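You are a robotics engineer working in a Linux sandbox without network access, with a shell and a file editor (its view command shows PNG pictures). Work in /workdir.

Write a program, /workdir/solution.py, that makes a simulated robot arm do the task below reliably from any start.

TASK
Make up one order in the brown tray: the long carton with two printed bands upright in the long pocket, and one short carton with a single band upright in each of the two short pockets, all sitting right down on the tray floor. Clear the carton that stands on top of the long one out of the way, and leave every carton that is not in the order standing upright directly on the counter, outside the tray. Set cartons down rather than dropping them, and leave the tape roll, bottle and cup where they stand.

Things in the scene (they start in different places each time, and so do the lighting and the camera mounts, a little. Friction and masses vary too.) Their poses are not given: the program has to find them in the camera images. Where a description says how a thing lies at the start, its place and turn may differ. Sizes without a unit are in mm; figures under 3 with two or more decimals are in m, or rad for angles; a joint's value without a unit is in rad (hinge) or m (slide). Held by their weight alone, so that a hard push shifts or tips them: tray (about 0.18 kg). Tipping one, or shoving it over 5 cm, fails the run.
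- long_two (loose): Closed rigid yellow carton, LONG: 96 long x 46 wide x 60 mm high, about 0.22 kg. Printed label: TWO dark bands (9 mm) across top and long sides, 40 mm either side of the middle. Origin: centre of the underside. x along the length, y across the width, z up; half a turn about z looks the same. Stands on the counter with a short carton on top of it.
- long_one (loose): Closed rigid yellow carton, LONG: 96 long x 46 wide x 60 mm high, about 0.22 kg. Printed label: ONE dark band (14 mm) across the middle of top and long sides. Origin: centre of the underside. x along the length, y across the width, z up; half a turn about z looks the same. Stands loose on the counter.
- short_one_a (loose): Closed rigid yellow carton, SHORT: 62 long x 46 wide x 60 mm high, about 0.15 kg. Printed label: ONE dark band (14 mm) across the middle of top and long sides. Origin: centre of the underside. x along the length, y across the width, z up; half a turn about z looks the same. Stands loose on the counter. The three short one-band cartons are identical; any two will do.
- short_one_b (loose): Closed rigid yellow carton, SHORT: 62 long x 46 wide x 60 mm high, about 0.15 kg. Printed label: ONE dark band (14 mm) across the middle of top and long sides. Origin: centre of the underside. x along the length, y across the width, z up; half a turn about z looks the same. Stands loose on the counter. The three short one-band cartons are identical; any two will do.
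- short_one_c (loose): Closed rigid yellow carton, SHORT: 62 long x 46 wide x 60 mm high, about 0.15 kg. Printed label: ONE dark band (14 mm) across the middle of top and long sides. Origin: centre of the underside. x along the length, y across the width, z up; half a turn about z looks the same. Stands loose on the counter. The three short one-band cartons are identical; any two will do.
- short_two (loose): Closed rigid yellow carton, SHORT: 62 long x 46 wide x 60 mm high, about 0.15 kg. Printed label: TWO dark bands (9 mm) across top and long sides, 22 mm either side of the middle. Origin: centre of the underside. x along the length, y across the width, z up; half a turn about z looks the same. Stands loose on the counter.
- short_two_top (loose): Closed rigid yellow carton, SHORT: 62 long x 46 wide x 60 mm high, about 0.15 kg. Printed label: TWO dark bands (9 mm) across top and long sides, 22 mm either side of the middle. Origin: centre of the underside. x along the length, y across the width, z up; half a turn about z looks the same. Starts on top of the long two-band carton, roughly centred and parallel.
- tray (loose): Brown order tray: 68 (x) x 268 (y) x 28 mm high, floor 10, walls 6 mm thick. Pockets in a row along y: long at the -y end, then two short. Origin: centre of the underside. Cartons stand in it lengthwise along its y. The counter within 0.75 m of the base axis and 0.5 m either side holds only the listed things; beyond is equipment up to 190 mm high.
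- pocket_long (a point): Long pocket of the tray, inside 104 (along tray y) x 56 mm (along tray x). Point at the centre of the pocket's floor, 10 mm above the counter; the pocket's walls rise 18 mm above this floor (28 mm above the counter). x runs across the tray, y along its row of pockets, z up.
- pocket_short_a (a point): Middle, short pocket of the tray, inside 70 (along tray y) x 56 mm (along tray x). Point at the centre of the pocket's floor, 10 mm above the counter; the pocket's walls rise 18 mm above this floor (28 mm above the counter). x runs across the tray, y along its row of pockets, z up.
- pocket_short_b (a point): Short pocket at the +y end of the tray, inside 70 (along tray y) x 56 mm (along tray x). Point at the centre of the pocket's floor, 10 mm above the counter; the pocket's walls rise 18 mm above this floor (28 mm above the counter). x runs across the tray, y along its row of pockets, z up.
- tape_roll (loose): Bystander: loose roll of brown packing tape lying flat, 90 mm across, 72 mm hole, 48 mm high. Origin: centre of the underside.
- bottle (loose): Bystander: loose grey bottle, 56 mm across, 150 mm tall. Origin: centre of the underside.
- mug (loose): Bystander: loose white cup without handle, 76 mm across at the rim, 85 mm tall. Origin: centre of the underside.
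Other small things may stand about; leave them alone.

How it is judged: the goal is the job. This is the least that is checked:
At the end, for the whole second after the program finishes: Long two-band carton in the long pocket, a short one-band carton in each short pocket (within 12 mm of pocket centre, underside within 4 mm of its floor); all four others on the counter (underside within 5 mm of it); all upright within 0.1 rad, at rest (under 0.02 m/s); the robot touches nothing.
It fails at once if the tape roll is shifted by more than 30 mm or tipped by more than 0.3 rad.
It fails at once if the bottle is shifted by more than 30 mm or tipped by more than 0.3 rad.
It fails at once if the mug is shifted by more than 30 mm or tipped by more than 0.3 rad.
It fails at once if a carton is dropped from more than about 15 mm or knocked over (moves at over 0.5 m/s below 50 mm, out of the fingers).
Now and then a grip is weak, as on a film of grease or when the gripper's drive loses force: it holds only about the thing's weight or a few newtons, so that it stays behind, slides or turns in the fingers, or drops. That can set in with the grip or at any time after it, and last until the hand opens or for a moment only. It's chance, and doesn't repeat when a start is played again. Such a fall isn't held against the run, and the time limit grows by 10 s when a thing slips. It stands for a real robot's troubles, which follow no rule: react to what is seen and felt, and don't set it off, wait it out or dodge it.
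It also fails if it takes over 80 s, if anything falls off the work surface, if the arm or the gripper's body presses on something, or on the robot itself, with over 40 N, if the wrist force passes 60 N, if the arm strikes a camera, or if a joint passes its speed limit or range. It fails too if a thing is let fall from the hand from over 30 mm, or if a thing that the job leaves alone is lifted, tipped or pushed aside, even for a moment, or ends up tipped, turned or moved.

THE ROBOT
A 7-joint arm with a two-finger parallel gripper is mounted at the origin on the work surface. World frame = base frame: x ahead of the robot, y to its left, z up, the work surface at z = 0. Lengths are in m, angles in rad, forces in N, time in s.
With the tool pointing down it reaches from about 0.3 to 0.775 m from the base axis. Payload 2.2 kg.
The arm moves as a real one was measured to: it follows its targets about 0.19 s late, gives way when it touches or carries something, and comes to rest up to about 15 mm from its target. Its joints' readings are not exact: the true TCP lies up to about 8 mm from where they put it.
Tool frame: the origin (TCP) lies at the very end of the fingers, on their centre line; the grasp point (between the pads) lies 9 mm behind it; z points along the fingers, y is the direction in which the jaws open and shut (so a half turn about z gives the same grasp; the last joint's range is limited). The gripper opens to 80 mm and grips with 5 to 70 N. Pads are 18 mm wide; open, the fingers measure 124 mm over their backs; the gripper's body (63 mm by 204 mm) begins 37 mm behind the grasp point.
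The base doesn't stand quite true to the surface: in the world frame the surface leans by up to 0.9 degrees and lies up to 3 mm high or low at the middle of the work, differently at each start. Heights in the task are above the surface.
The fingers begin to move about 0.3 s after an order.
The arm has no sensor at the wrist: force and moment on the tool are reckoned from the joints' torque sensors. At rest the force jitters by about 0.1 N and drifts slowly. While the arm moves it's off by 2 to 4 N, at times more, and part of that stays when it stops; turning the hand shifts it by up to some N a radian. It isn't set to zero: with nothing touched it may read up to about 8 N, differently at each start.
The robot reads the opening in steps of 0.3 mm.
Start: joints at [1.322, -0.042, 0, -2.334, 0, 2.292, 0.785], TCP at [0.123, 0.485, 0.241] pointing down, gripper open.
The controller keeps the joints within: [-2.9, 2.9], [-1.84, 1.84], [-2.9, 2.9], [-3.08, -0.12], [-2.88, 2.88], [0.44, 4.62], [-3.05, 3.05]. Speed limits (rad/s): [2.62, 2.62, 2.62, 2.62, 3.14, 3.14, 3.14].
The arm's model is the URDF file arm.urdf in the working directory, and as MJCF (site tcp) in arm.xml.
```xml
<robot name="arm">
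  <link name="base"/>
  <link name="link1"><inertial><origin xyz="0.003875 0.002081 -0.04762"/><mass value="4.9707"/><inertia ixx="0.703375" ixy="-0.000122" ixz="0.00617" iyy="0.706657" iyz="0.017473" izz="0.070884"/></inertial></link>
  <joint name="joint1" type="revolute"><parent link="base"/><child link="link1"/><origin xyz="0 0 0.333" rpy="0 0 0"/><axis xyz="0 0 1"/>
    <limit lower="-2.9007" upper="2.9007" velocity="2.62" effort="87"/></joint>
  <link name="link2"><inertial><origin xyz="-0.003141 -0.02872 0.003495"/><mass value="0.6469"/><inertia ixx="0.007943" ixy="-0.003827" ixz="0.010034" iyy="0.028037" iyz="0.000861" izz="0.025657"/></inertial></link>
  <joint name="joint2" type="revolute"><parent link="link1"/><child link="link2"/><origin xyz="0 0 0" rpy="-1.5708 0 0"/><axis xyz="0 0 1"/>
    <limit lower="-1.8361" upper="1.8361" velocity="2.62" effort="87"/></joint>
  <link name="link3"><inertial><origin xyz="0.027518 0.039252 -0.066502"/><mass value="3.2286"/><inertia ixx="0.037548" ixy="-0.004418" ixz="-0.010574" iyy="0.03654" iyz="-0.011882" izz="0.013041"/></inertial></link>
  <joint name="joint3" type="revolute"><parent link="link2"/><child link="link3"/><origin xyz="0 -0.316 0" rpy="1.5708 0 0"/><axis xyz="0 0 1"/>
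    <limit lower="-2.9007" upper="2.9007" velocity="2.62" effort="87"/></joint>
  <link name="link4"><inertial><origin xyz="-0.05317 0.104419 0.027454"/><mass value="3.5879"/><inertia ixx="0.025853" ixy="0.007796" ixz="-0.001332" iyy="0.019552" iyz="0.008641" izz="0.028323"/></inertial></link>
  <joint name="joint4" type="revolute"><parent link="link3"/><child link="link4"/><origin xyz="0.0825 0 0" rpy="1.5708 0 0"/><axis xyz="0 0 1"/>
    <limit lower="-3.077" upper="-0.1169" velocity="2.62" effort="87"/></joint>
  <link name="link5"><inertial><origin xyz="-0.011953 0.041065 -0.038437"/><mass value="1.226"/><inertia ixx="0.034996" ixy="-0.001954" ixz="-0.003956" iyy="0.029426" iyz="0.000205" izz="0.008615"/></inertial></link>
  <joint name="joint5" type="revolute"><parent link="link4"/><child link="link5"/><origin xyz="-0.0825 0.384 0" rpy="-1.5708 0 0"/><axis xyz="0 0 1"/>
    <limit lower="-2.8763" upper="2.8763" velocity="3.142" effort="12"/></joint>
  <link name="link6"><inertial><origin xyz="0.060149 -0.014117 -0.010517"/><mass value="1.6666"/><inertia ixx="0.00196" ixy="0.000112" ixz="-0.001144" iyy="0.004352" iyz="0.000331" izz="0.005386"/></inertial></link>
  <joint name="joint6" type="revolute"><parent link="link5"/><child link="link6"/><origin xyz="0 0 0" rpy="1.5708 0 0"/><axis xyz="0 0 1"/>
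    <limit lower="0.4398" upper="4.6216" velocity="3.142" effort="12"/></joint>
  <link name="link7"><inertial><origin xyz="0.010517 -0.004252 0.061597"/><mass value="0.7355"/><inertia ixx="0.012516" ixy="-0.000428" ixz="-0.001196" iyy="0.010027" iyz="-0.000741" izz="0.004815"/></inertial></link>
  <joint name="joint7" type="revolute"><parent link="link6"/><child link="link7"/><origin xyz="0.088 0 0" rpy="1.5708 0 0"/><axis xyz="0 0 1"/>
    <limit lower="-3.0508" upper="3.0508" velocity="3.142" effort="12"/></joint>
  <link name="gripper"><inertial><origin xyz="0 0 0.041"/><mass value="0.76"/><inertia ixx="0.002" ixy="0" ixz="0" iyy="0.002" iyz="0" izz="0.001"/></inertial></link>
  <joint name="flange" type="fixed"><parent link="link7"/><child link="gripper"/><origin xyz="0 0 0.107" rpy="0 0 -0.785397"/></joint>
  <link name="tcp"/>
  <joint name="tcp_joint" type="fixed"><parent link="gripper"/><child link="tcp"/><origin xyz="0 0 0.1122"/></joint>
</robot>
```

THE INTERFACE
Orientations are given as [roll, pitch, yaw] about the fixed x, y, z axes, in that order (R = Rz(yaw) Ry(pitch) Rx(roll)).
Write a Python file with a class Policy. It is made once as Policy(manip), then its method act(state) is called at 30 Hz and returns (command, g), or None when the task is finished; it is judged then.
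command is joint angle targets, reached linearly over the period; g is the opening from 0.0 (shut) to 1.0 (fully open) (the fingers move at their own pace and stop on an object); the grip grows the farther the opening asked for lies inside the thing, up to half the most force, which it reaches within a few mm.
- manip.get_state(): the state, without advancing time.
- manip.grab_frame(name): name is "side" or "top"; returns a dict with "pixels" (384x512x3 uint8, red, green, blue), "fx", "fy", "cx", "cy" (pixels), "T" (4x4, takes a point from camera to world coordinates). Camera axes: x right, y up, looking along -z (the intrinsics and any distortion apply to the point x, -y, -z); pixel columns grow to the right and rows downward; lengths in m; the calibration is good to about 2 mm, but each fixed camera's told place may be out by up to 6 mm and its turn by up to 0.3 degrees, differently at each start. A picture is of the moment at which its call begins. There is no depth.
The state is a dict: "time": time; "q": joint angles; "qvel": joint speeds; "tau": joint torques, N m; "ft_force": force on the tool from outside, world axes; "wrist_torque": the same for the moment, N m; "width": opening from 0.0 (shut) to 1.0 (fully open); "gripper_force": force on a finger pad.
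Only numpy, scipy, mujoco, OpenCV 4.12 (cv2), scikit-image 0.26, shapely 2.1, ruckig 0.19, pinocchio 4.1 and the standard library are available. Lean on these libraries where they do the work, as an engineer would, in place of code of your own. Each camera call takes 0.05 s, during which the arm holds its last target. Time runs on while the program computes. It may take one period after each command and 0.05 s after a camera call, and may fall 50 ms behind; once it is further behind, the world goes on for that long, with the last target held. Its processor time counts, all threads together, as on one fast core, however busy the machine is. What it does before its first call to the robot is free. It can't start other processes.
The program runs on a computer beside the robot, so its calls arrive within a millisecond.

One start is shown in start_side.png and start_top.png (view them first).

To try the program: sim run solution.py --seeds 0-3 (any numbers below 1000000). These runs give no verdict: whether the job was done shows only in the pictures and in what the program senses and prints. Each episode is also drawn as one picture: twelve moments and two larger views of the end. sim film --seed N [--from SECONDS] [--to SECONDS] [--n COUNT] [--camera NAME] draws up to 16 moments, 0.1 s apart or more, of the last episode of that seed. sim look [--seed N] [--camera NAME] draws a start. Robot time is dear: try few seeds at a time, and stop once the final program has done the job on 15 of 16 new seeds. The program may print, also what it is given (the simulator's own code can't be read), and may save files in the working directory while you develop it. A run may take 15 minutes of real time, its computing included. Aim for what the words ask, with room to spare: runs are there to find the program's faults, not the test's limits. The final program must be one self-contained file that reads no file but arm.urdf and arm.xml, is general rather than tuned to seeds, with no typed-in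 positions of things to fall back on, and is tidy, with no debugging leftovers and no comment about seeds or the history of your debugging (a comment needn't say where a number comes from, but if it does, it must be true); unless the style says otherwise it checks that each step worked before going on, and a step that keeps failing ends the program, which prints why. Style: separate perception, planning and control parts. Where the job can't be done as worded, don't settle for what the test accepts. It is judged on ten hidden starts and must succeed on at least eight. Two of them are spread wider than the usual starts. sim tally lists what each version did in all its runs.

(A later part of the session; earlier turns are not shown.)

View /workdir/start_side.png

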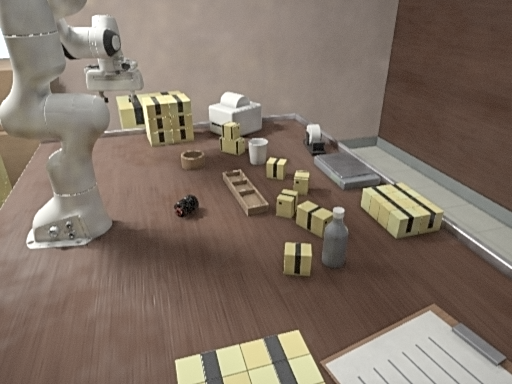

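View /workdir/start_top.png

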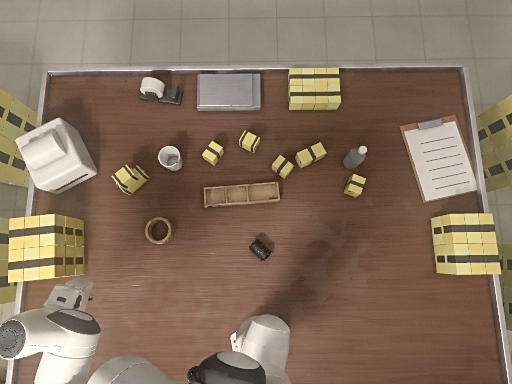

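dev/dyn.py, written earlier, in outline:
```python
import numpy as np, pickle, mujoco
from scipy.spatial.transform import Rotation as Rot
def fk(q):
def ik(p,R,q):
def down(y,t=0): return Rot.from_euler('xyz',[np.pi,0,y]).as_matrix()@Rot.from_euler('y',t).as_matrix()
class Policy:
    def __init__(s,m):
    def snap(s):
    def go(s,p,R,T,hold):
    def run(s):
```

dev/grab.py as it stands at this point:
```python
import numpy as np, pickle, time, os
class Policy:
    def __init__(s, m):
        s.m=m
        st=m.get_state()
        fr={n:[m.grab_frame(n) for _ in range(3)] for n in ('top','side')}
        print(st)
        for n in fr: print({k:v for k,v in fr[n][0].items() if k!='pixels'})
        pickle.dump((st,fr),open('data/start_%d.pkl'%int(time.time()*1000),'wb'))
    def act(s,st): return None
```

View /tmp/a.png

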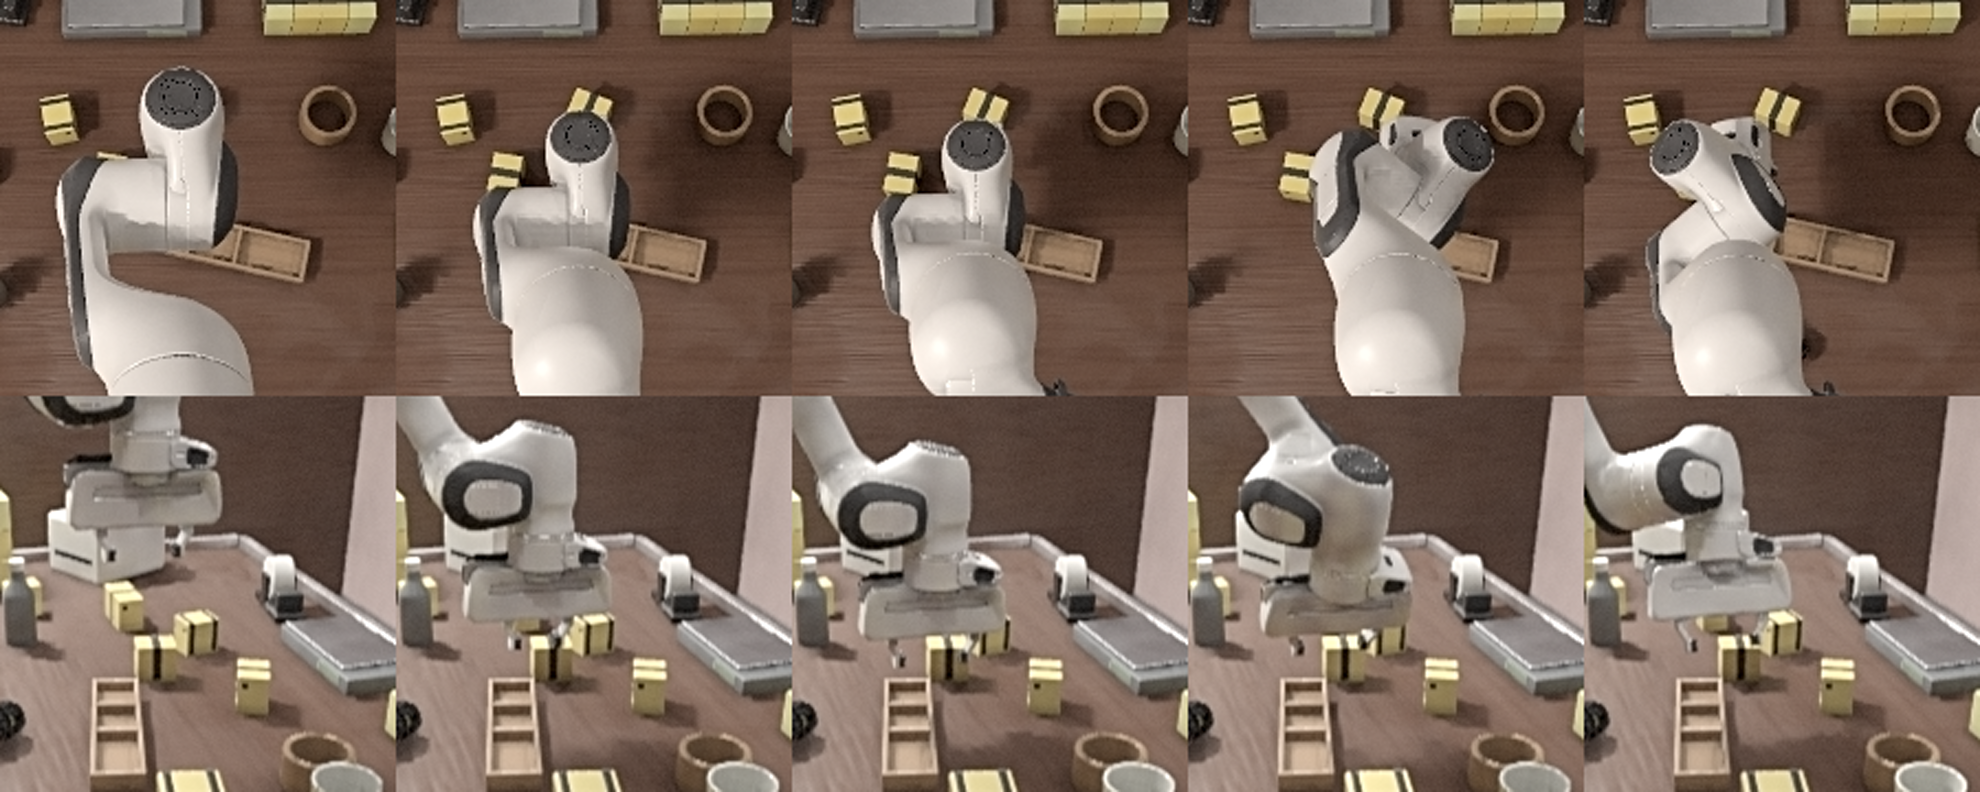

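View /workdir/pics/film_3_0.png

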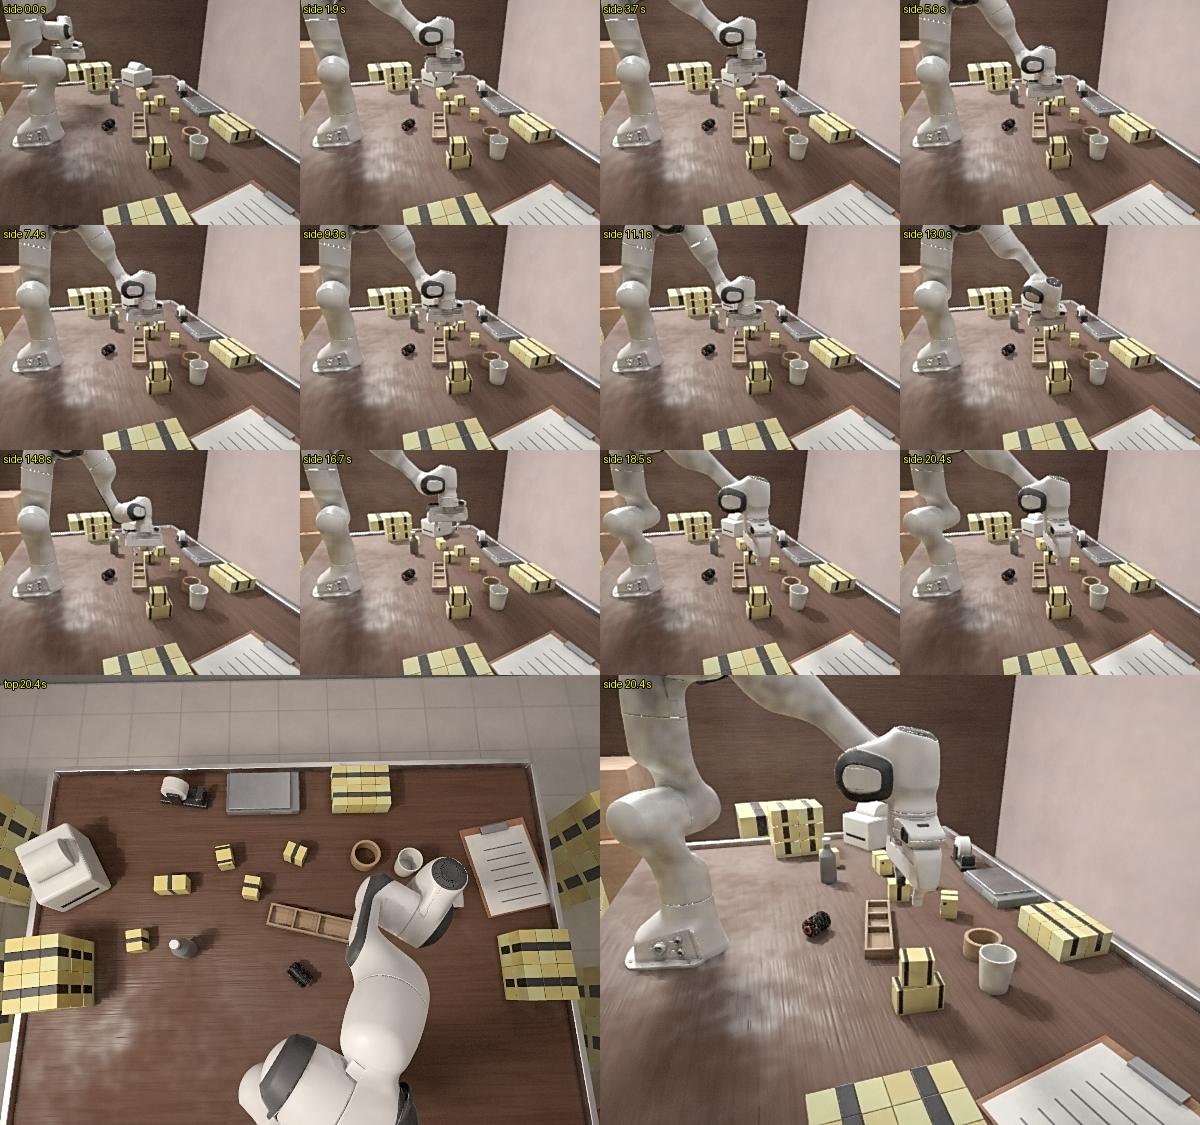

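```bash
cd /workdir; cat > dev/ident.py <<'E'
import sys; sys.path.insert(0,'dev')
from dyn import *
np.set_printoptions(precision=4,suppress=True,linewidth=200)
log,fr=pickle.load(open('data/dyn.pkl','rb'))
t=np.array([l[0]['time'] for l in log]); q=np.array([l[0]['q'] for l in log]); v=np.array([l[0]['qvel'] for l in log]); u=np.array([l[1] for l in log]); tau=np.array([l[0]['tau'] for l in log])
a=np.gradient(v,t,axis=0)
Ma=np.zeros_like(q); G=np.zeros_like(q)
for i in range(len(t)):
    D.qpos[:]=q[i]; D.qvel[:]=0; mujoco.mj_forward(M,D); G[i]=D.qfrc_bias
    D.qvel[:]=v[i]; D.qacc[:]=a[i]; mujoco.mj_inverse(M,D); Ma[i]=D.qfrc_inverse-G[i]
tt=np.c_[t,t+1/30-1e-6].ravel()
for j in range(7):
    uu=np.c_[np.r_[u[0,j],u[:-1,j]],u[:,j]].ravel()
    for d in (0,.01,.02,.04,.06,.08,.1,.12):
        e=np.interp(t-d,tt,uu)-q[:,j]; m=abs(v[:,j])>.008
        A=np.c_[v[:,j],Ma[:,j],np.sign(v[:,j]),np.ones(len(t))][m]
        x=np.linalg.lstsq(A,e[m],rcond=None)[0]
        print(j,d,x,'Kp %.0f'%(1/x[1]),'rms %.2f'%(1e3*np.std(A@x-e[m])),m.sum())
print(np.std(np.diff(q[80:95],axis=0),axis=0)*1e3, np.std(v[80:95],axis=0))
print(G.mean(0))
E
python dev/ident.py
```

```text
0 0 [ 0.1721  0.0108  0.0114 -0.0022] Kp 93 rms 5.21 161
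0 0.01 [ 0.1635  0.0098  0.011  -0.002 ] Kp 102 rms 4.66 161
0 0.02 [ 0.1548  0.0089  0.0106 -0.0018] Kp 112 rms 4.15 161
0 0.04 [ 0.1373  0.0071  0.01   -0.0015] Kp 140 rms 3.37 161
0 0.06 [ 0.1193  0.0056  0.0094 -0.0012] Kp 180 rms 2.98 161
0 0.08 [ 0.1009  0.0042  0.0089 -0.001 ] Kp 237 rms 2.88 161
0 0.1 [ 0.0823  0.003   0.0085 -0.0009] Kp 337 rms 2.98 161
0 0.12 [ 0.0632  0.0021  0.0081 -0.0008] Kp 480 rms 3.15 161
1 0 [ 0.1712  0.0127  0.0176 -0.0071] Kp 79 rms 7.08 124
1 0.01 [ 0.1668  0.0119  0.0167 -0.007 ] Kp 84 rms 6.56 124
1 0.02 [ 0.1624  0.0111  0.0157 -0.0069] Kp 90 rms 6.10 124
1 0.04 [ 0.1527  0.0095  0.014  -0.0067] Kp 105 rms 5.42 124
1 0.06 [ 0.1415  0.008   0.0124 -0.0066] Kp 124 rms 5.06 124
1 0.08 [ 0.1289  0.0066  0.0111 -0.0065] Kp 151 rms 4.95 124
1 0.1 [ 0.1154  0.0053  0.0099 -0.0064] Kp 189 rms 5.02 124
1 0.12 [ 0.1     0.0041  0.0091 -0.0064] Kp 243 rms 5.12 124
2 0 [-0.093   0.0015  0.0013  0.0079] Kp 663 rms 6.34 90
2 0.01 [-0.093   0.0015  0.0013  0.0079] Kp 663 rms 6.34 90
2 0.02 [-0.093   0.0015  0.0013  0.0079] Kp 663 rms 6.34 90
2 0.04 [-0.093   0.0015  0.0013  0.0079] Kp 663 rms 6.34 90
2 0.06 [-0.093   0.0015  0.0013  0.0079] Kp 663 rms 6.34 90
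2 0.08 [-0.093   0.0015  0.0013  0.0079] Kp 663 rms 6.34 90
2 0.1 [-0.093   0.0015  0.0013  0.0079] Kp 663 rms 6.34 90
2 0.12 [-0.093   0.0015  0.0013  0.0079] Kp 663 rms 6.34 90
3 0 [ 0.1852 -0.0004  0.0021  0.0025] Kp -2490 rms 11.74 123
3 0.01 [ 0.1782 -0.0005  0.0021  0.0025] Kp -2017 rms 11.46 123
3 0.02 [ 0.1711 -0.0006  0.0022  0.0024] Kp -1695 rms 11.19 123
3 0.04 [ 0.1564 -0.0008  0.0023  0.0024] Kp -1328 rms 10.69 123
3 0.06 [ 0.1408 -0.0009  0.0024  0.0023] Kp -1157 rms 10.25 123
3 0.08 [ 0.1245 -0.0009  0.0024  0.0023] Kp -1086 rms 9.87 123
3 0.1 [ 0.1079 -0.0009  0.0025  0.0023] Kp -1054 rms 9.54 123
3 0.12 [ 0.0907 -0.0009  0.0026  0.0023] Kp -1121 rms 9.27 123
4 0 [ 0.1693  0.12    0.0256 -0.0008] Kp 8 rms 6.07 106
4 0.01 [ 0.1615  0.1048  0.0244 -0.0003] Kp 10 rms 5.15 106
4 0.02 [0.1536 0.0896 0.0232 0.0001] Kp 11 rms 4.25 106
4 0.04 [0.1372 0.0607 0.0211 0.0009] Kp 16 rms 2.71 106
4 0.06 [0.1196 0.0349 0.0196 0.0014] Kp 29 rms 1.68 106
4 0.08 [0.101  0.0126 0.0187 0.0017] Kp 79 rms 1.29 106
4 0.1 [ 0.0818 -0.0078  0.0181  0.0019] Kp -127 rms 1.58 106
4 0.12 [ 0.0614 -0.022   0.0181  0.0019] Kp -45 rms 2.04 106
5 0 [ 0.1696 -0.1219  0.0235 -0.0059] Kp -8 rms 14.89 126
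5 0.01 [ 0.163  -0.1137  0.0232 -0.0057] Kp -9 rms 13.73 126
5 0.02 [ 0.1563 -0.1056  0.0228 -0.0056] Kp -9 rms 12.59 126
5 0.04 [ 0.1424 -0.0896  0.0221 -0.0053] Kp -11 rms 10.47 126
5 0.06 [ 0.1272 -0.0743  0.0215 -0.005 ] Kp -13 rms 8.64 126
5 0.08 [ 0.1109 -0.0601  0.0211 -0.0047] Kp -17 rms 7.20 126
5 0.1 [ 0.0939 -0.0466  0.0206 -0.0045] Kp -21 rms 6.19 126
5 0.12 [ 0.0754 -0.0356  0.0203 -0.0043] Kp -28 rms 5.75 126
6 0 [0.1767 0.3813 0.0242 0.0009] Kp 3 rms 14.45 196
6 0.01 [0.1687 0.3364 0.023  0.0008] Kp 3 rms 13.87 196
6 0.02 [0.1607 0.2914 0.0218 0.0007] Kp 3 rms 13.34 196
6 0.04 [0.1441 0.2057 0.0197 0.0004] Kp 5 rms 12.47 196
6 0.06 [0.1265 0.1286 0.0181 0.0002] Kp 8 rms 11.79 196
6 0.08 [0.108  0.0616 0.017  0.0001] Kp 16 rms 11.25 196
6 0.1 [ 0.0891 -0.0003  0.0161 -0.0001] Kp -3208 rms 10.80 196
6 0.12 [ 0.0691 -0.045   0.0159 -0.0002] Kp -22 rms 10.42 196
[0.003  0.0022 0.002  0.0024 0.0025 0.0033 0.0023] [0.0006 0.0004 0.0006 0.0007 0.0003 0.0007 0.0006]
[  0.     -30.2219   0.1112  18.3333   0.4192   2.2022  -0.0009]
```

```bash
cd /workdir; cat >> dev/ident.py <<'E'
print('---- coupled')
Js=np.array([fk(x)[2] for x in q])
for d in (0,.02,.03,.04,.05,.06,.08):
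    ud=np.array([np.interp(t-d,tt,np.c_[np.r_[u[0,j],u[:-1,j]],u[:,j]].ravel()) for j in range(7)]).T
    e=ud-q; rows=[];y=[]
    for i in range(len(t)):
        Kp=Js[i,:3].T@Js[i,:3]; Kr=Js[i,3:].T@Js[i,3:]
        for j in range(7):
            if abs(v[i,j])>.01:
                I=np.eye(7)[j]
                rows.append(np.r_[(Kp@e[i])[j],(Kr@e[i])[j],-(Kp@v[i])[j],-(Kr@v[i])[j],I*e[i,j],-I*v[i,j],-I*np.sign(v[i,j]),I]); y.append(Ma[i,j])
    A=np.array(rows); y=np.array(y); x=np.linalg.lstsq(A,y,rcond=None)[0]
    print(d,'rms',np.std(A@x-y),np.std(y)); print(' ',x[:4]); print(x[4:].reshape(4,7))
E
python dev/ident.py | sed -n '/coupled/,$p'
```

```text
---- coupled
0 rms 0.24351391967569247 1.2329235622898234
  [213.9923   2.1432  35.0104   0.1913]
[[ 26.4814  28.4022  -1.4676 -14.3561   9.9029   8.3706   1.8546]
 [  4.4877   3.9984  -3.4128  -2.7284   1.7172   1.3976   0.3959]
 [  0.5183   1.0953   0.1202   0.2652   0.2756   0.3741   0.0917]
 [  0.1632   0.6731   0.0922  -0.5158   0.033   -0.0378  -0.0583]]
0.02 rms 0.20437711556163843 1.2329235622898234
  [252.8572   3.1666  36.4617   0.3589]
[[ 31.2791  30.7276   0.8262 -13.4974  13.7679  11.4445   2.4176]
 [  4.9192   4.5316  -2.5791  -1.8223   2.1172   1.6863   0.4527]
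 [  0.5199   1.1033   0.1878   0.3211   0.363    0.4796   0.1046]
 [  0.1503   0.7718   0.0911  -0.5684   0.024   -0.0428  -0.0497]]
0.03 rms 0.1822394088151672 1.2329235622898234
  [276.22     4.0296  37.1523   0.4935]
[[ 34.8473  32.0721   2.2311 -12.7828  16.9789  13.6532   2.8678]
 [  5.2606   4.872   -2.332   -1.2577   2.4493   1.8888   0.4997]
 [  0.523    1.1039   0.2298   0.3537   0.4319   0.553    0.1154]
 [  0.1423   0.8316   0.0863  -0.6012   0.0159  -0.0453  -0.0431]]
0.04 rms 0.16339484722729825 1.2329235622898234
  [300.3609   5.1828  37.4685   0.6577]
[[ 38.7941  33.7258   3.5017 -12.1059  21.3201  16.2945   3.4677]
 [  5.5811   5.2283  -2.098   -0.7048   2.8687   2.1095   0.5598]
 [  0.528    1.1082   0.2719   0.3864   0.526    0.6392   0.1315]
 [  0.1356   0.8971   0.0802  -0.6359   0.0064  -0.0474  -0.0358]]
0.05 rms 0.14805967022752695 1.2329235622898234
  [326.0499   6.7436  37.4905   0.8625]
[[ 43.664   35.7343   4.6355 -11.4749  27.8588  19.5483   4.3142]
 [  5.9455   5.6259  -1.9957  -0.1472   3.4816   2.3615   0.6423]
 [  0.5369   1.1135   0.316    0.4199   0.6646   0.7437   0.1549]
 [  0.1294   0.9702   0.0711  -0.6741  -0.007   -0.049   -0.0271]]
0.06 rms 0.13917912000379995 1.2329235622898234
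  [354.4089   8.8576  37.3106   1.1205]
[[ 50.6103  38.1204   5.7394 -10.8368  39.5522  23.6741   5.5251]
 [  6.4771   6.0994  -2.243    0.4519   4.5866   2.6633   0.756 ]
 [  0.5548   1.1153   0.3662   0.4554   0.8986   0.8742   0.1874]
 [  0.1228   1.0536   0.056   -0.7175  -0.0318  -0.05    -0.0154]]
0.08 rms 0.16941753830452616 1.2329235622898234
  [414.8024  11.9287  35.5761   1.36  ]
[[ 69.9367  44.9894   9.8216  -8.6679 109.6457  32.7928   7.1804]
 [  7.7207   7.239   -2.6582   1.6889  10.851    3.1261   0.8271]
 [  0.6362   1.1564   0.4787   0.5404   2.2104   1.1355   0.2316]
 [  0.1082   1.2426   0.0129  -0.8063  -0.1683  -0.0474   0.0035]]
```

```bash
cd /workdir; cat > dev/armsim.py <<'E'
import numpy as np, mujoco
KX=np.array([400,400,400,15,15,15.]); DX=np.array([37,37,37,2,2,2.]); KQ=np.array([40,30,50,25,35,25,10.]); DQ=np.array([4,6,5,5,3,2,1.])
class ArmSim:
    def __init__(s,q,F,delay,bias=np.zeros(7),ks=1,dt=.002):
        s.M=mujoco.MjModel.from_xml_path('/workdir/arm.xml'); s.D=mujoco.MjData(s.M); s.M.opt.gravity[:]=0; s.M.opt.timestep=dt
        s.M.dof_frictionloss[:]=F; s.M.dof_solimp[:,:2]=.999; s.M.dof_solref[:,0]=.004
        s.M.dof_damping[:]=DQ
        s.D.qpos[:]=q; s.delay=delay; s.bias=bias; s.ks=ks; s.T=[-1,0]; s.U=[q.copy(),q.copy()]; s.J=np.zeros((6,7)); s.ext=np.zeros(3); s.t=0
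        mujoco.mj_forward(s.M,s.D)
    def step(s,u,dur=1/30):
        s.t+=dur; s.T.append(s.t); s.U.append(u.copy()); s.T=s.T[-8:]; s.U=s.U[-8:]; T=np.array(s.T); D=s.D
        while D.time<s.t-1e-3:
            t=D.time-s.delay; i=max(np.searchsorted(T,t),1); a=(t-T[i-1])/(T[i]-T[i-1]); ud=s.U[i-1]*(1-a)+s.U[i]*a
            mujoco.mj_jacSite(s.M,D,s.J[:3],s.J[3:],0); J=s.J; e=ud-D.qpos
            D.qfrc_applied[:]=J.T@(s.ks*KX*(J@e)-DX*(J@D.qvel))+s.ks*KQ*e+s.bias+J[:3].T@s.ext+D.qfrc_bias*0
            mujoco.mj_step(s.M,D)
E
cat > dev/ident2.py <<'E'
import sys; sys.path.insert(0,'dev')
from dyn import *
from armsim import *
from scipy.optimize import least_squares
np.set_printoptions(precision=3,suppress=True,linewidth=200)
log,fr=pickle.load(open('data/dyn.pkl','rb'))
def res(x):
    s=ArmSim(log[0][0]['q'],x[:7],x[14],x[7:14],x[15]); r=[]
    for i,(st,u,g) in enumerate(log[:-1]):
        r.append(s.D.qpos-st['q']); s.step(u)
        ex=log[i+1][0]['time']-st['time']-1/30
        if ex>.01: s.step(u,ex)
    return np.array(r).ravel()*1e3
x=np.r_[.6,1.1,.6,1,.8,.6,.3,np.zeros(7),.06,1]
print(np.std(res(x)))
o=least_squares(lambda y:res(x+y-1),np.ones(16),diff_step=np.r_[[.02]*14,.002,.01],max_nfev=12)
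print(x+o.x-1,np.std(o.fun.reshape(-1,7),axis=0))
E
time python dev/ident2.py
```

```text
9.331418316950655
[ 1.184  1.058  0.509  0.649  0.959  0.846  0.26  -0.084  1.095 -0.424 -0.85   0.011 -0.126  0.048  0.068  0.91 ] [4.911 2.094 3.235 1.349 2.713 1.949 2.534]

real	1m56.930s
user	2m1.003s
sys	0m0.165s
```

```bash
cd /workdir; cat > dev/ctl.py <<'E'
import sys; sys.path.insert(0,'dev')
from dyn import fk,ik,down,M,D,mujoco,np
from armsim import *
import itertools
from multiprocessing import Pool
np.set_printoptions(precision=1,suppress=True,linewidth=200)
F0=np.array([1.1,1.05,.55,.65,.95,.85,.26]); B0=np.array([0,1.095,-.424,-.85,0,-.126,.048]); dt=1/30
def mj(u): return 10*u**3-15*u**4+6*u**5
def trial(seed,P,I,Fc,eps,Dg,lead=3,show=False):
    rng=np.random.default_rng(seed)
    a=np.array([rng.uniform(.4,.6),rng.uniform(-.35,.35),.15]); b=np.array([rng.uniform(.42,.55),rng.uniform(-.15,.15),.15]); ya,yb=rng.uniform(0,2),1.57
    q=ik(a,down(ya),np.array([0,0,0,-2.3,0,2.3,0.])); Q=[q]; mark=[]
    def seg(p0,p1,y0,y1,T):
        n=int(T*30)
        for i in range(1,n+1): s=mj(i/n); Q.append(ik(p0+(p1-p0)*s,down(y0+(y1-y0)*s),Q[-1]))
        mark.append(len(Q))
    c=b-[0,0,.07]; d=c+np.r_[rng.normal(0,.002,2),0]
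    seg(a,b,ya,yb,1.4); seg(b,c,yb,yb,.7); seg(c,c,yb,yb,.3); seg(c,d,yb,yb,.2);seg(d,d,yb,yb,.3); seg(d,d-[0,0,.035],yb,yb,1.1); seg(d-[0,0,.035],d-[0,0,.035],yb,yb,.5)
    Q=np.array(Q+[Q[-1]]*8); V=np.gradient(Q,dt,axis=0); A=np.gradient(V,dt,axis=0)
    s=ArmSim(q,F0*rng.uniform(.7,1.3,7),rng.uniform(.055,.075),B0+rng.normal(0,.2,7),rng.uniform(.85,1.05)); s.ext[2]=-2
    integ=np.zeros(7); E=[]; Mm=np.zeros((7,7))
    for i in range(len(Q)-8):
        qm=s.D.qpos.copy(); vm=s.D.qvel.copy(); k=i+lead
        E.append(fk(qm)[0]-fk(Q[i])[0])
        J=fk(Q[k])[2]; mujoco.mj_crb(M,D); Ma=np.zeros(7); mujoco.mj_mulM(M,D,Ma,A[k])
        K=J.T@(KX[:,None]*J)+np.diag(KQ); Dm=J.T@(DX[:,None]*J)+np.diag(DQ)
        e=Q[i]-qm; ev=V[i]-vm
        integ+=I*dt*(K@np.clip(e,-.01,.01))
        tau=Ma+Dm@V[k]+Fc*F0*np.tanh(V[k]/.02+(e+.05*ev)/eps)+integ+Dg*Dm@ev
        s.step(Q[k]+np.linalg.solve(K,tau)+P*e)
    E=np.array(E)*1e3
    if show: print(E[::3])
    n=np.linalg.norm(E[:,:2],axis=1)
    return n[:mark[0]].max(),n[mark[1]],n[mark[2]],n[mark[4]:mark[5]].max(),abs(E[mark[4]:mark[5],2]).max(),np.linalg.norm(E[-1])
def ev(c): return c,np.array([trial(s,*c) for s in range(8)])
if __name__=='__main__':
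    for c,r in Pool(4).map(ev,list(itertools.product((0,.5,1),(1.5,3,5),(.5,.8),(.002,.005),(0,.4)))): print(c,r.mean(0),r.max(0))
E
time OMP_NUM_THREADS=1 python dev/ctl.py
```

```text
(0, 1.5, 0.5, 0.002, 0) [3.3 2.2 2.1 1.5 0.8 0.5] [5.2 3.2 3.1 3.  1.4 0.8]
(0, 1.5, 0.5, 0.002, 0.4) [2.9 2.2 2.1 1.7 0.7 0.4] [4.8 3.4 2.9 3.3 1.1 0.6]
(0, 1.5, 0.5, 0.005, 0) [3.3 2.4 2.2 1.6 0.8 0.5] [5.1 3.4 3.3 3.  1.3 0.9]
(0, 1.5, 0.5, 0.005, 0.4) [2.9 2.4 2.3 1.8 0.8 0.5] [4.7 3.6 3.2 3.2 1.5 0.9]
(0, 1.5, 0.8, 0.002, 0) [2.7 1.8 1.4 1.  0.9 0.6] [4.1 2.4 2.2 2.4 1.9 0.9]
(0, 1.5, 0.8, 0.002, 0.4) [2.4 1.7 1.5 1.1 0.6 0.5] [3.9 2.2 2.  2.5 1.  0.8]
(0, 1.5, 0.8, 0.005, 0) [2.7 1.9 1.6 1.1 0.9 0.6] [3.8 2.6 2.4 2.4 1.6 1. ]
(0, 1.5, 0.8, 0.005, 0.4) [2.4 1.8 1.6 1.1 0.7 0.6] [3.8 2.4 2.2 2.4 0.9 0.9]
(0, 3, 0.5, 0.002, 0) [3.3 1.7 1.4 1.2 1.3 0.5] [4.7 3.5 2.3 2.5 5.6 0.9]
(0, 3, 0.5, 0.002, 0.4) [2.8 1.6 1.4 1.  0.9 0.4] [4.2 3.1 2.2 1.9 2.  0.7]
(0, 3, 0.5, 0.005, 0) [3.3 1.6 1.3 1.2 1.6 0.5] [4.7 3.4 2.4 2.4 5.6 1. ]
(0, 3, 0.5, 0.005, 0.4) [2.8 1.6 1.2 1.1 1.  0.4] [4.3 3.  2.4 1.8 1.8 0.9]
(0, 3, 0.8, 0.002, 0) [2.9 1.4 0.8 1.2 1.6 0.5] [4.4 2.5 1.6 2.4 4.3 1. ]
(0, 3, 0.8, 0.002, 0.4) [2.4 1.3 0.9 1.  1.  0.4] [3.8 2.4 2.  2.4 2.8 0.6]
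(0, 3, 0.8, 0.005, 0) [3.  1.4 0.9 1.3 1.8 0.6] [4.5 2.4 1.5 2.6 4.5 1.1]
(0, 3, 0.8, 0.005, 0.4) [2.5 1.4 1.  1.1 1.2 0.4] [4.  2.4 1.9 2.5 3.2 0.8]
(0, 5, 0.5, 0.002, 0) [4.  2.2 0.6 2.1 3.9 1.3] [6.4 4.1 1.4 3.8 7.1 2.5]
(0, 5, 0.5, 0.002, 0.4) [3.1 2.1 0.8 1.6 1.9 0.7] [4.5 3.8 1.5 2.4 5.8 1.3]
(0, 5, 0.5, 0.005, 0) [4.1 2.1 0.9 2.4 4.7 1.7] [6.3 3.8 1.8 4.3 7.  2.8]
(0, 5, 0.5, 0.005, 0.4) [3.1 2.  0.7 2.1 2.5 0.9] [4.5 3.6 1.9 4.6 5.9 1.5]
(0, 5, 0.8, 0.002, 0) [3.6 1.4 0.4 1.5 3.1 0.8] [6.2 2.9 0.9 2.6 5.3 1.7]
(0, 5, 0.8, 0.002, 0.4) [2.8 1.2 0.4 1.3 2.2 0.7] [4.3 2.8 1.1 2.2 3.7 1.2]
(0, 5, 0.8, 0.005, 0) [3.6 1.2 0.6 2.2 3.3 1.3] [6.3 2.1 1.3 3.5 5.2 1.9]
(0, 5, 0.8, 0.005, 0.4) [2.8 1.1 0.5 1.6 3.  0.9] [4.3 2.3 1.1 2.8 5.  1.8]
(0.5, 1.5, 0.5, 0.002, 0) [2.9 2.4 1.1 1.4 1.7 0.6] [4.1 3.2 1.7 2.3 3.1 0.9]
(0.5, 1.5, 0.5, 0.002, 0.4) [2.5 2.1 1.6 1.3 1.  0.5] [3.6 2.8 2.3 2.5 2.  0.8]
(0.5, 1.5, 0.5, 0.005, 0) [2.8 2.4 1.2 1.4 1.5 0.7] [4.  3.4 1.7 2.3 3.  1.1]
(0.5, 1.5, 0.5, 0.005, 0.4) [2.4 2.2 1.6 1.3 0.9 0.6] [3.5 3.1 2.4 2.6 1.8 1. ]
(0.5, 1.5, 0.8, 0.002, 0) [2.4 1.6 0.6 1.  1.6 0.6] [3.3 2.5 1.  1.6 3.  0.8]
(0.5, 1.5, 0.8, 0.002, 0.4) [2.1 1.4 0.9 0.9 1.  0.6] [3.1 2.  1.5 1.8 2.  0.8]
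(0.5, 1.5, 0.8, 0.005, 0) [2.4 1.7 0.8 1.2 1.5 0.7] [3.2 2.6 1.1 2.4 3.2 0.9]
(0.5, 1.5, 0.8, 0.005, 0.4) [2.1 1.5 1.1 1.1 1.  0.6] [3.  2.1 1.5 2.4 1.9 0.8]
(0.5, 3, 0.5, 0.002, 0) [2.9 1.8 0.4 1.2 1.9 0.4] [3.9 2.8 1.4 2.2 5.1 0.9]
(0.5, 3, 0.5, 0.002, 0.4) [2.4 1.6 0.7 0.8 1.  0.3] [3.4 2.6 1.4 1.6 3.8 0.5]
(0.5, 3, 0.5, 0.005, 0) [2.9 1.7 0.5 1.1 1.8 0.5] [3.8 2.5 1.3 2.2 4.9 1.1]
(0.5, 3, 0.5, 0.005, 0.4) [2.4 1.5 0.8 0.8 1.  0.4] [3.3 2.4 1.7 1.6 3.8 0.7]
(0.5, 3, 0.8, 0.002, 0) [2.5 1.3 0.4 1.  2.  0.4] [3.4 2.4 0.8 1.4 4.  0.7]
(0.5, 3, 0.8, 0.002, 0.4) [2.1 1.1 0.5 0.8 1.2 0.3] [2.8 2.1 0.9 1.5 3.1 0.5]
(0.5, 3, 0.8, 0.005, 0) [2.5 1.2 0.4 1.2 2.1 0.4] [3.4 2.2 0.6 2.3 4.6 0.9]
(0.5, 3, 0.8, 0.005, 0.4) [2.1 1.1 0.6 1.  1.3 0.4] [2.8 2.  1.  2.4 3.4 0.6]
(0.5, 5, 0.5, 0.002, 0) [3.3 1.5 1.1 1.8 3.9 0.7] [5.  2.5 2.  2.6 6.3 1.4]
(0.5, 5, 0.5, 0.002, 0.4) [2.6 1.3 0.3 1.1 2.1 0.4] [3.7 2.5 0.8 2.2 4.7 0.9]
(0.5, 5, 0.5, 0.005, 0) [3.3 1.3 1.1 2.  3.9 0.9] [5.  2.6 2.1 3.1 6.1 1.7]
(0.5, 5, 0.5, 0.005, 0.4) [2.7 1.2 0.3 1.2 2.2 0.5] [3.7 2.1 0.7 2.2 5.  1.4]
(0.5, 5, 0.8, 0.002, 0) [2.9 1.2 0.6 1.2 2.4 0.6] [4.6 2.4 1.3 2.1 4.  1.2]
(0.5, 5, 0.8, 0.002, 0.4) [2.3 0.9 0.2 1.  2.  0.4] [3.3 1.8 0.3 1.6 3.6 0.8]
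(0.5, 5, 0.8, 0.005, 0) [2.9 1.1 0.5 1.5 3.1 0.6] [4.7 1.9 1.  2.1 5.4 1.3]
(0.5, 5, 0.8, 0.005, 0.4) [2.3 0.9 0.3 1.3 2.3 0.4] [3.3 1.6 0.5 2.  4.3 0.9]
(1, 1.5, 0.5, 0.002, 0) [2.7 1.7 0.6 1.7 2.2 0.6] [3.4 2.7 1.  2.5 4.7 1. ]
(1, 1.5, 0.5, 0.002, 0.4) [2.3 1.5 0.9 1.4 1.4 0.6] [3.1 2.4 1.5 2.1 2.6 0.8]
(1, 1.5, 0.5, 0.005, 0) [2.6 1.7 0.7 1.8 2.2 0.9] [3.4 2.7 1.  2.5 4.8 1.3]
(1, 1.5, 0.5, 0.005, 0.4) [2.3 1.6 0.9 1.4 1.3 0.8] [3.1 2.4 1.5 2.1 2.7 1. ]
(1, 1.5, 0.8, 0.002, 0) [2.3 1.1 0.4 1.1 1.6 0.5] [3.  1.8 0.5 1.4 2.8 0.8]
(1, 1.5, 0.8, 0.002, 0.4) [2.1 1.  0.6 1.  1.3 0.6] [2.9 1.6 0.9 1.3 2.5 0.9]
(1, 1.5, 0.8, 0.005, 0) [2.3 1.2 0.7 1.3 1.7 0.8] [3.  1.9 0.9 1.7 2.9 1.1]
(1, 1.5, 0.8, 0.005, 0.4) [2.1 1.1 0.7 1.2 1.3 0.7] [2.9 1.6 1.  2.  2.7 0.9]
(1, 3, 0.5, 0.002, 0) [2.9 1.3 0.8 1.7 2.8 0.3] [3.6 2.4 2.  2.7 5.4 0.4]
(1, 3, 0.5, 0.002, 0.4) [2.3 1.1 0.4 1.1 1.6 0.3] [3.  2.1 0.8 1.8 4.1 0.6]
(1, 3, 0.5, 0.005, 0) [2.9 1.1 0.8 1.7 2.9 0.5] [3.5 2.2 2.  2.6 5.9 0.7]
(1, 3, 0.5, 0.005, 0.4) [2.3 0.9 0.5 1.  1.5 0.4] [3.  1.8 0.7 2.  4.2 0.9]
(1, 3, 0.8, 0.002, 0) [2.4 0.9 0.5 1.1 1.8 0.4] [3.2 1.7 1.1 1.9 3.5 0.6]
(1, 3, 0.8, 0.002, 0.4) [2.  0.7 0.3 0.9 1.5 0.4] [2.7 1.3 0.4 1.3 3.1 0.7]
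(1, 3, 0.8, 0.005, 0) [2.4 0.9 0.7 1.3 2.  0.5] [3.3 1.7 1.4 1.9 4.  0.7]
(1, 3, 0.8, 0.005, 0.4) [2.1 0.7 0.4 1.  1.6 0.5] [2.7 1.2 0.6 1.5 3.6 0.8]
(1, 5, 0.5, 0.002, 0) [3.6 1.  1.4 1.9 3.4 0.3] [5.5 1.9 2.3 2.8 5.7 0.5]
(1, 5, 0.5, 0.002, 0.4) [2.6 0.8 0.4 1.4 2.4 0.3] [3.5 1.7 0.8 2.2 5.1 0.4]
(1, 5, 0.5, 0.005, 0) [3.5 0.9 1.2 1.9 3.6 0.4] [5.3 1.7 2.8 3.  6.2 0.5]
(1, 5, 0.5, 0.005, 0.4) [2.6 0.6 0.4 1.4 2.5 0.4] [3.5 1.2 1.3 2.3 5.1 0.5]
(1, 5, 0.8, 0.002, 0) [2.9 0.8 0.7 1.1 1.6 0.3] [4.3 1.6 1.6 2.2 2.7 0.5]
(1, 5, 0.8, 0.002, 0.4) [2.2 0.4 0.3 1.1 1.9 0.3] [3.2 0.9 0.7 1.8 3.6 0.5]
(1, 5, 0.8, 0.005, 0) [2.9 0.9 0.9 1.4 2.  0.3] [4.2 1.5 2.2 2.3 4.2 0.6]
(1, 5, 0.8, 0.005, 0.4) [2.2 0.5 0.3 1.2 2.2 0.4] [3.3 1.  0.6 1.9 4.3 0.6]

real	0m42.621s
user	2m30.914s
sys	0m0.350s
```

```bash
cd /workdir; mkdir -p data/look; for s in $(seq 0 59); do for c in top side; do f=$(sim look --seed $s --camera $c | sed 's/picture: //'); mv $f data/look/${c}_$s.png; done; done
cat > dev/reg.py <<'E'
import cv2,numpy as np,pickle,sys
log,fr=pickle.load(open('data/dyn.pkl','rb')); ref=fr[0][1]
sift=cv2.SIFT_create(contrastThreshold=.02); F=np.diag([1,-1,-1.]); out={}
def feat(im): 
    k,d=sift.detectAndCompute(cv2.resize(cv2.cvtColor(im,cv2.COLOR_RGB2GRAY),None,fx=2,fy=2,interpolation=cv2.INTER_CUBIC),None); return (np.array([x.pt for x in k])+.5)/2-.5,d
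for c in ('top','side'):
    r=ref[c]; K=np.array([[r['fx'],0,r['cx']],[0,r['fy'],r['cy']],[0,0,1]]); p0,d0=feat(r['pixels']); T=r['T']
    ray=(T[:3,:3]@F@np.linalg.inv(K)@np.c_[p0,np.ones(len(p0))].T).T; X=T[:3,3]+ray*((.04-T[2,3])/ray[:,2])[:,None]
    ok=(ray[:,2]<0)&(X[:,0]<1.1)&(X[:,0]>-.2)&(abs(X[:,1])<1.2)
    for s in range(60):
        im=cv2.imread(f'data/look/{c}_{s}.png')[:,:,::-1].copy(); p,d=feat(im)
        m=[a for a,b in cv2.BFMatcher().knnMatch(d0,d,k=2) if a.distance<.8*b.distance and ok[a.queryIdx]]
        A=X[[a.queryIdx for a in m]]; B=p[[a.trainIdx for a in m]]
        _,rv,tv,inl=cv2.solvePnPRansac(A,B,K,None,reprojectionError=1.5,iterationsCount=1000)
        R=cv2.Rodrigues(rv)[0]; T2=np.eye(4); T2[:3,:3]=R.T@F; T2[:3,3]=-R.T@tv.ravel()
        out.setdefault(s,{})[c]=dict(r,pixels=im,T=T2)
        if s<3 or len(inl)<25: print(c,s,len(inl),T2[:3,3].round(3))
pickle.dump(out,open('data/looks.pkl','wb'))
im=ref['top']['pixels'].astype(int)
print(im[178,128:168].T); print(im[195:222,275].T)
E
python dev/reg.py
```

```text
top 0 365 [ 0.244 -0.02   1.214]
top 1 7 [0.56  0.007 1.301]
top 2 8 [ 0.37  -0.012  1.289]
top 3 5 [ -5393850.616 -61466633.881    259060.611]
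top 4 5 [ 0.232 -0.054  1.239]
top 5 20 [ 0.438 -0.006  1.225]
top 6 6 [ 0.257 -0.126  1.087]
top 7 8 [ 0.56  -0.028  1.223]
Traceback (most recent call last):
  File "/workdir/dev/reg.py", line 17, in <module>
    if s<3 or len(inl)<25: print(c,s,len(inl),T2[:3,3].round(3))
              ~~~^^^^^
TypeError: object of type 'NoneType' has no len()
```

```bash
cd /workdir; python -c "
import cv2,numpy as np
cv2.imwrite('/tmp/a.png',cv2.resize(np.vstack([np.hstack([cv2.imread(f'data/look/{c}_{s}.png') for s in (0,1,3)]) for c in ('top','side')]),None,fx=1.3,fy=1.3))"
```

View /tmp/a.png

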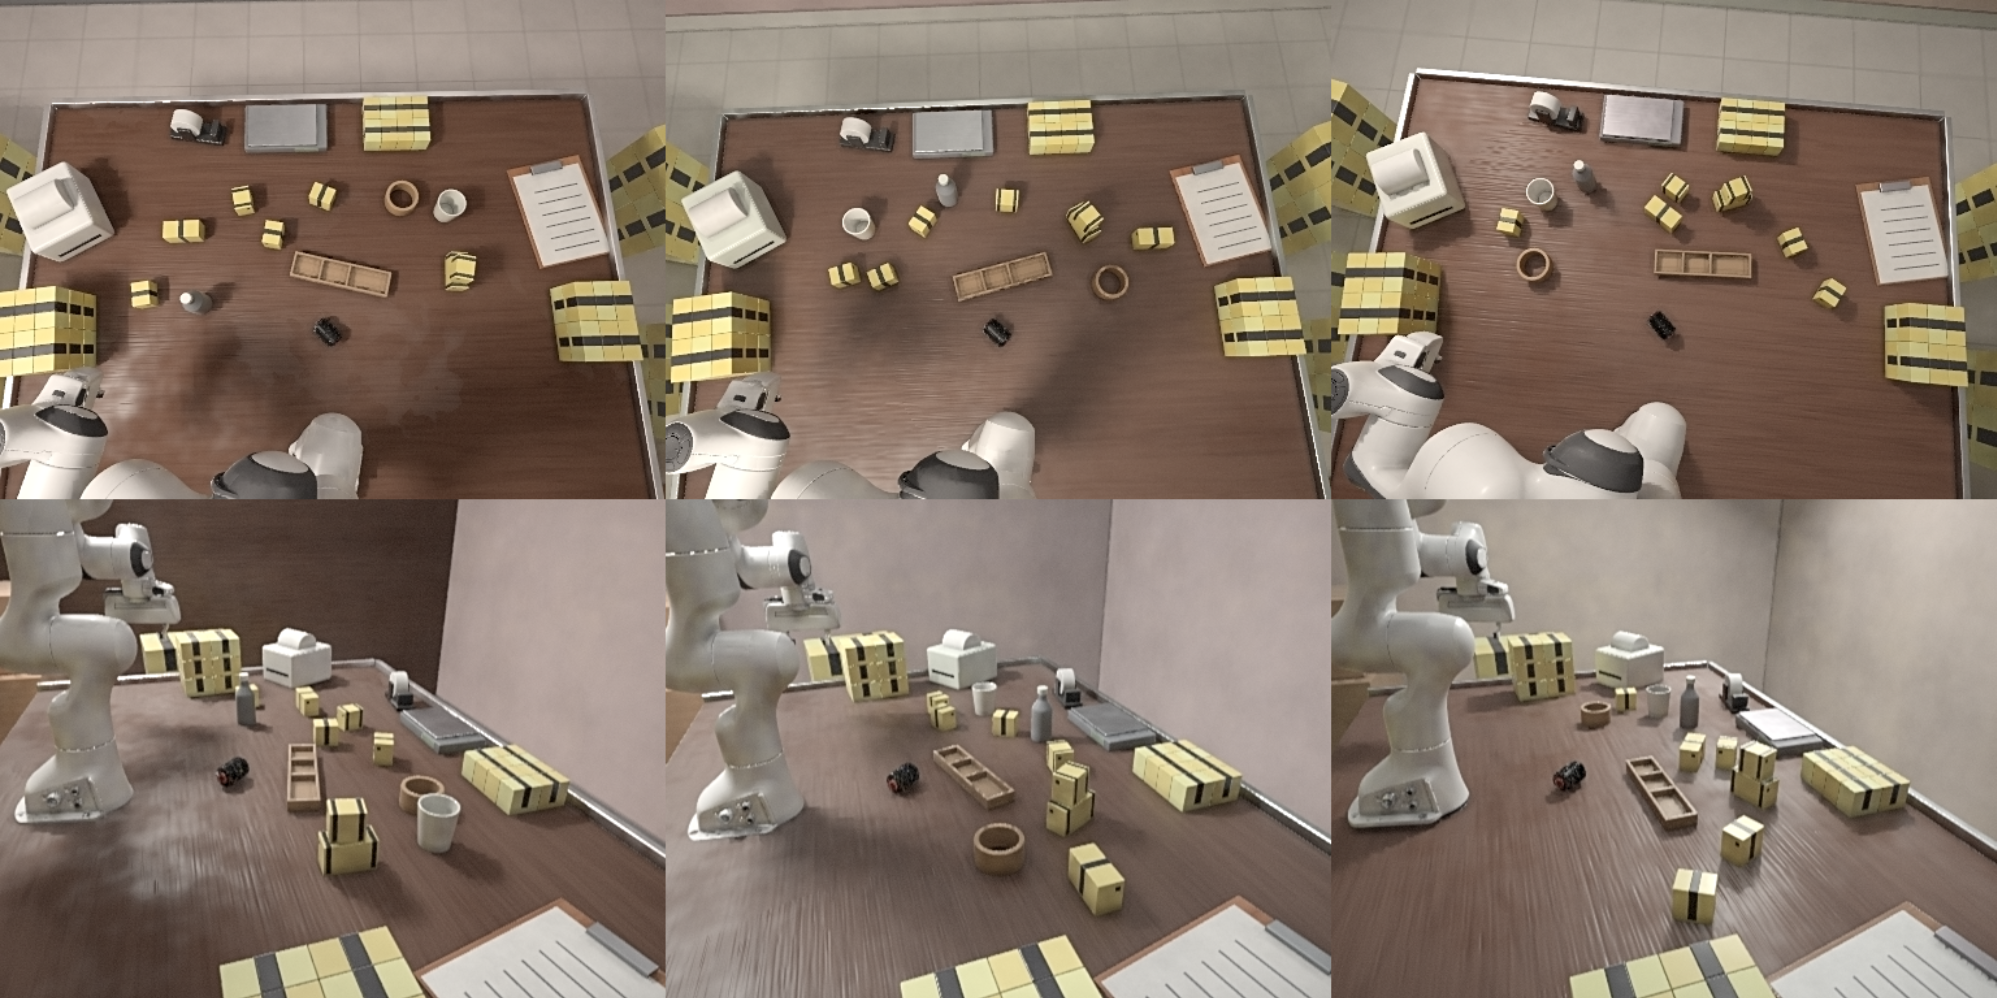

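```bash
cd /workdir; rm data/start_*.pkl; cat > dev/grab.py <<'E'
import pickle
class Policy:
    def __init__(s, m):
        st=m.get_state(); fr={n:m.grab_frame(n) for n in ('top','side')}
        pickle.dump((st,fr),open('data/start_%.5f.pkl'%fr['top']['T'][0,3],'wb'))
    def act(s,st): return None
E
sim run dev/grab.py --seeds 1-8 | grep -c ran; ls data
cat > dev/reg.py <<'E'
import cv2,numpy as np,pickle,sys,glob
from scipy.optimize import least_squares
from scipy.spatial.transform import Rotation as Rot
log,fr=pickle.load(open('data/dyn.pkl','rb')); ref=fr[0][1]
F=np.diag([1,-1,-1.]); out={}
real=[pickle.load(open(f,'rb'))[1] for f in glob.glob('data/start_*.pkl')]+[ref]
def pre(im,s):
    f=im.astype('f4')+8; g=np.log(f[...,1]/f[...,0])+.25*np.log(f[...,1]); return cv2.GaussianBlur(g,(0,0),s)-cv2.GaussianBlur(g,(0,0),4*s)
for c in ('top','side'):
    r=ref[c]; K=np.array([[r['fx'],0,r['cx']],[0,r['fy'],r['cy']],[0,0,1]]); T=r['T']
    p0=np.mgrid[:384,:512][::-1].reshape(2,-1).T
    ray=(T[:3,:3]@F@np.linalg.inv(K)@np.c_[p0,np.ones(len(p0))].T).T; X=T[:3,3]+ray*((.04-T[2,3])/ray[:,2])[:,None]
    ok=(ray[:,2]<0)&(X[:,0]<1.15)&(X[:,0]>-.2)&(abs(X[:,1])<1.3 if c=='side' else abs(X[:,1])<1.)
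    ok&=~((np.hypot(X[:,0],X[:,1])<.8)&(abs(X[:,1])<.55)&(X[:,0]>.2))
    mask=ok.reshape(384,512).astype('u1'); idx=np.flatnonzero(ok)[::97]
    for s in range(60):
        im=cv2.imread(f'data/look/{c}_{s}.png')[:,:,::-1].copy(); H=np.eye(3,dtype='f4')
        try:
            for sg,mode in ((12,1),(6,1),(3,3),(1.5,3)):
                W=H[:2].copy() if mode==1 else H
                cc,W=cv2.findTransformECC(pre(im,sg),pre(r['pixels'],sg),W,mode,(3,30,1e-5),mask,1); H[:len(W)]=W
        except cv2.error: print('fail',c,s); continue
        B=cv2.perspectiveTransform(p0[idx][None].astype('f4'),np.linalg.inv(H))[0]
        def mk(x): T2=T.copy(); T2[:3,:3]=Rot.from_rotvec(x[:3]).as_matrix()@T[:3,:3]; T2[:3,3]+=x[3:]; return T2
        def res(x):
            T2=mk(x); P=(X[idx]-T2[:3,3])@T2[:3,:3]@F@K.T; return np.r_[(P[:,:2]/P[:,2:]-B).ravel(),x[3:]*200]
        T2=mk(least_squares(res,np.zeros(6)).x)
        rr=[x[c] for x in real if abs(x[c]['pixels'].astype(int)-im).mean()<4]
        if rr: print(c,s,round(cc,2),(T2[:3,3]-rr[0]['T'][:3,3]).round(3),np.degrees(Rot.from_matrix(T2[:3,:3]@rr[0]['T'][:3,:3].T).as_rotvec()).round(2)); T2=rr[0]['T']
        elif cc<.6: print('low',c,s,cc)
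        out.setdefault(s,{})[c]=dict(r,pixels=im,T=T2)
pickle.dump(out,open('data/looks.pkl','wb'))
im=ref['top']['pixels'].astype(int)
np.set_printoptions(linewidth=220)
print(im[175,120:162].T); print(im[195:228,285].T)
E
time python dev/reg.py
```

```text
8
dyn.pkl
look
start_0.21463.pkl
start_0.23245.pkl
start_0.23455.pkl
start_0.23667.pkl
start_0.23836.pkl
start_0.24172.pkl
start_0.26475.pkl
start_0.27664.pkl
top 0 1.0 [ 0. -0.  0.] [ 0.  0. -0.]
top 1 0.87 [ 0.001 -0.005  0.005] [ 0.04 -0.37 -0.39]
top 2 0.84 [0.014 0.012 0.005] [-0.37  0.78 -0.33]
top 3 0.83 [0.03  0.001 0.009] [ 0.33  1.27 -0.3 ]
top 4 0.87 [ 0.007 -0.003  0.006] [ 0.42 -0.03 -0.05]
top 5 0.92 [0.011 0.014 0.011] [-0.49  0.31 -0.06]
top 6 0.79 [-0.001  0.003 -0.005] [ 0.24 -0.5  -0.6 ]
top 7 0.82 [0.021 0.003 0.008] [ 0.02  0.86 -0.28]
top 8 0.8 [0.003 0.008 0.001] [ 0.11 -0.18 -0.29]
side 0 1.0 [-0. -0.  0.] [ 0.  0. -0.]
side 1 0.79 [-0.004 -0.005 -0.005] [ 0.59 -0.19 -0.01]
side 2 0.77 [ 0.004 -0.006  0.   ] [0.11 0.74 0.05]
side 3 0.63 [ 0.007 -0.007  0.002] [0.5  0.97 0.11]
side 4 0.76 [ 0.002 -0.006 -0.016] [ 0.82 -0.08 -0.08]
side 5 0.82 [0.003 0.003 0.005] [-0.33  0.35 -0.13]
side 6 0.78 [ 0.    -0.01  -0.008] [0.43 0.19 0.17]
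side 7 0.68 [ 0.008 -0.001  0.004] [-0.1   0.77 -0.15]
side 8 0.61 [ 0.008 -0.003 -0.013] [1.01 0.3  0.16]
low side 11 0.5857759783794293
[[120 118 112 107 101 197 251 246 243 241 241 241 240 241 243 245 250  91  84  85  78 247 246 241 240 239 237 238 239 240 242 248 233 117 118 122 111  83  49  52  52  63]
 [ 87  86  80  76  73 171 227 223 221 219 219 219 218 219 222 226 234  78  73  74  66 232 228 220 218 217 215 216 217 218 220 226 211  96  97 101  92  64  30  33  32  43]
 [ 70  68  59  49  35 121 165 153 146 142 142 141 141 144 150 162 183  42  47  49  32 184 167 150 143 140 138 138 139 142 146 156 148  41  50  62  59  38  11  18  19  31]]
[[109 109 105 114 113 115 112 108  96  59  39 185 182 152 155 174 177 171 176 181 184 181 184 179 174 176 168 151 138 183 180 128  99]
 [ 78  79  74  84  83  86  83  80  70  33  12 157 152 121 123 142 145 139 143 148 150 148 151 147 142 145 138 121 108 154 151 100  72]
 [ 63  64  59  69  68  71  69  66  55  16   0 134 126  93  94 111 114 108 112 117 119 117 120 116 112 116 110  93  81 129 128  80  54]]

real	1m23.321s
user	2m7.367s
sys	0m32.719s
```

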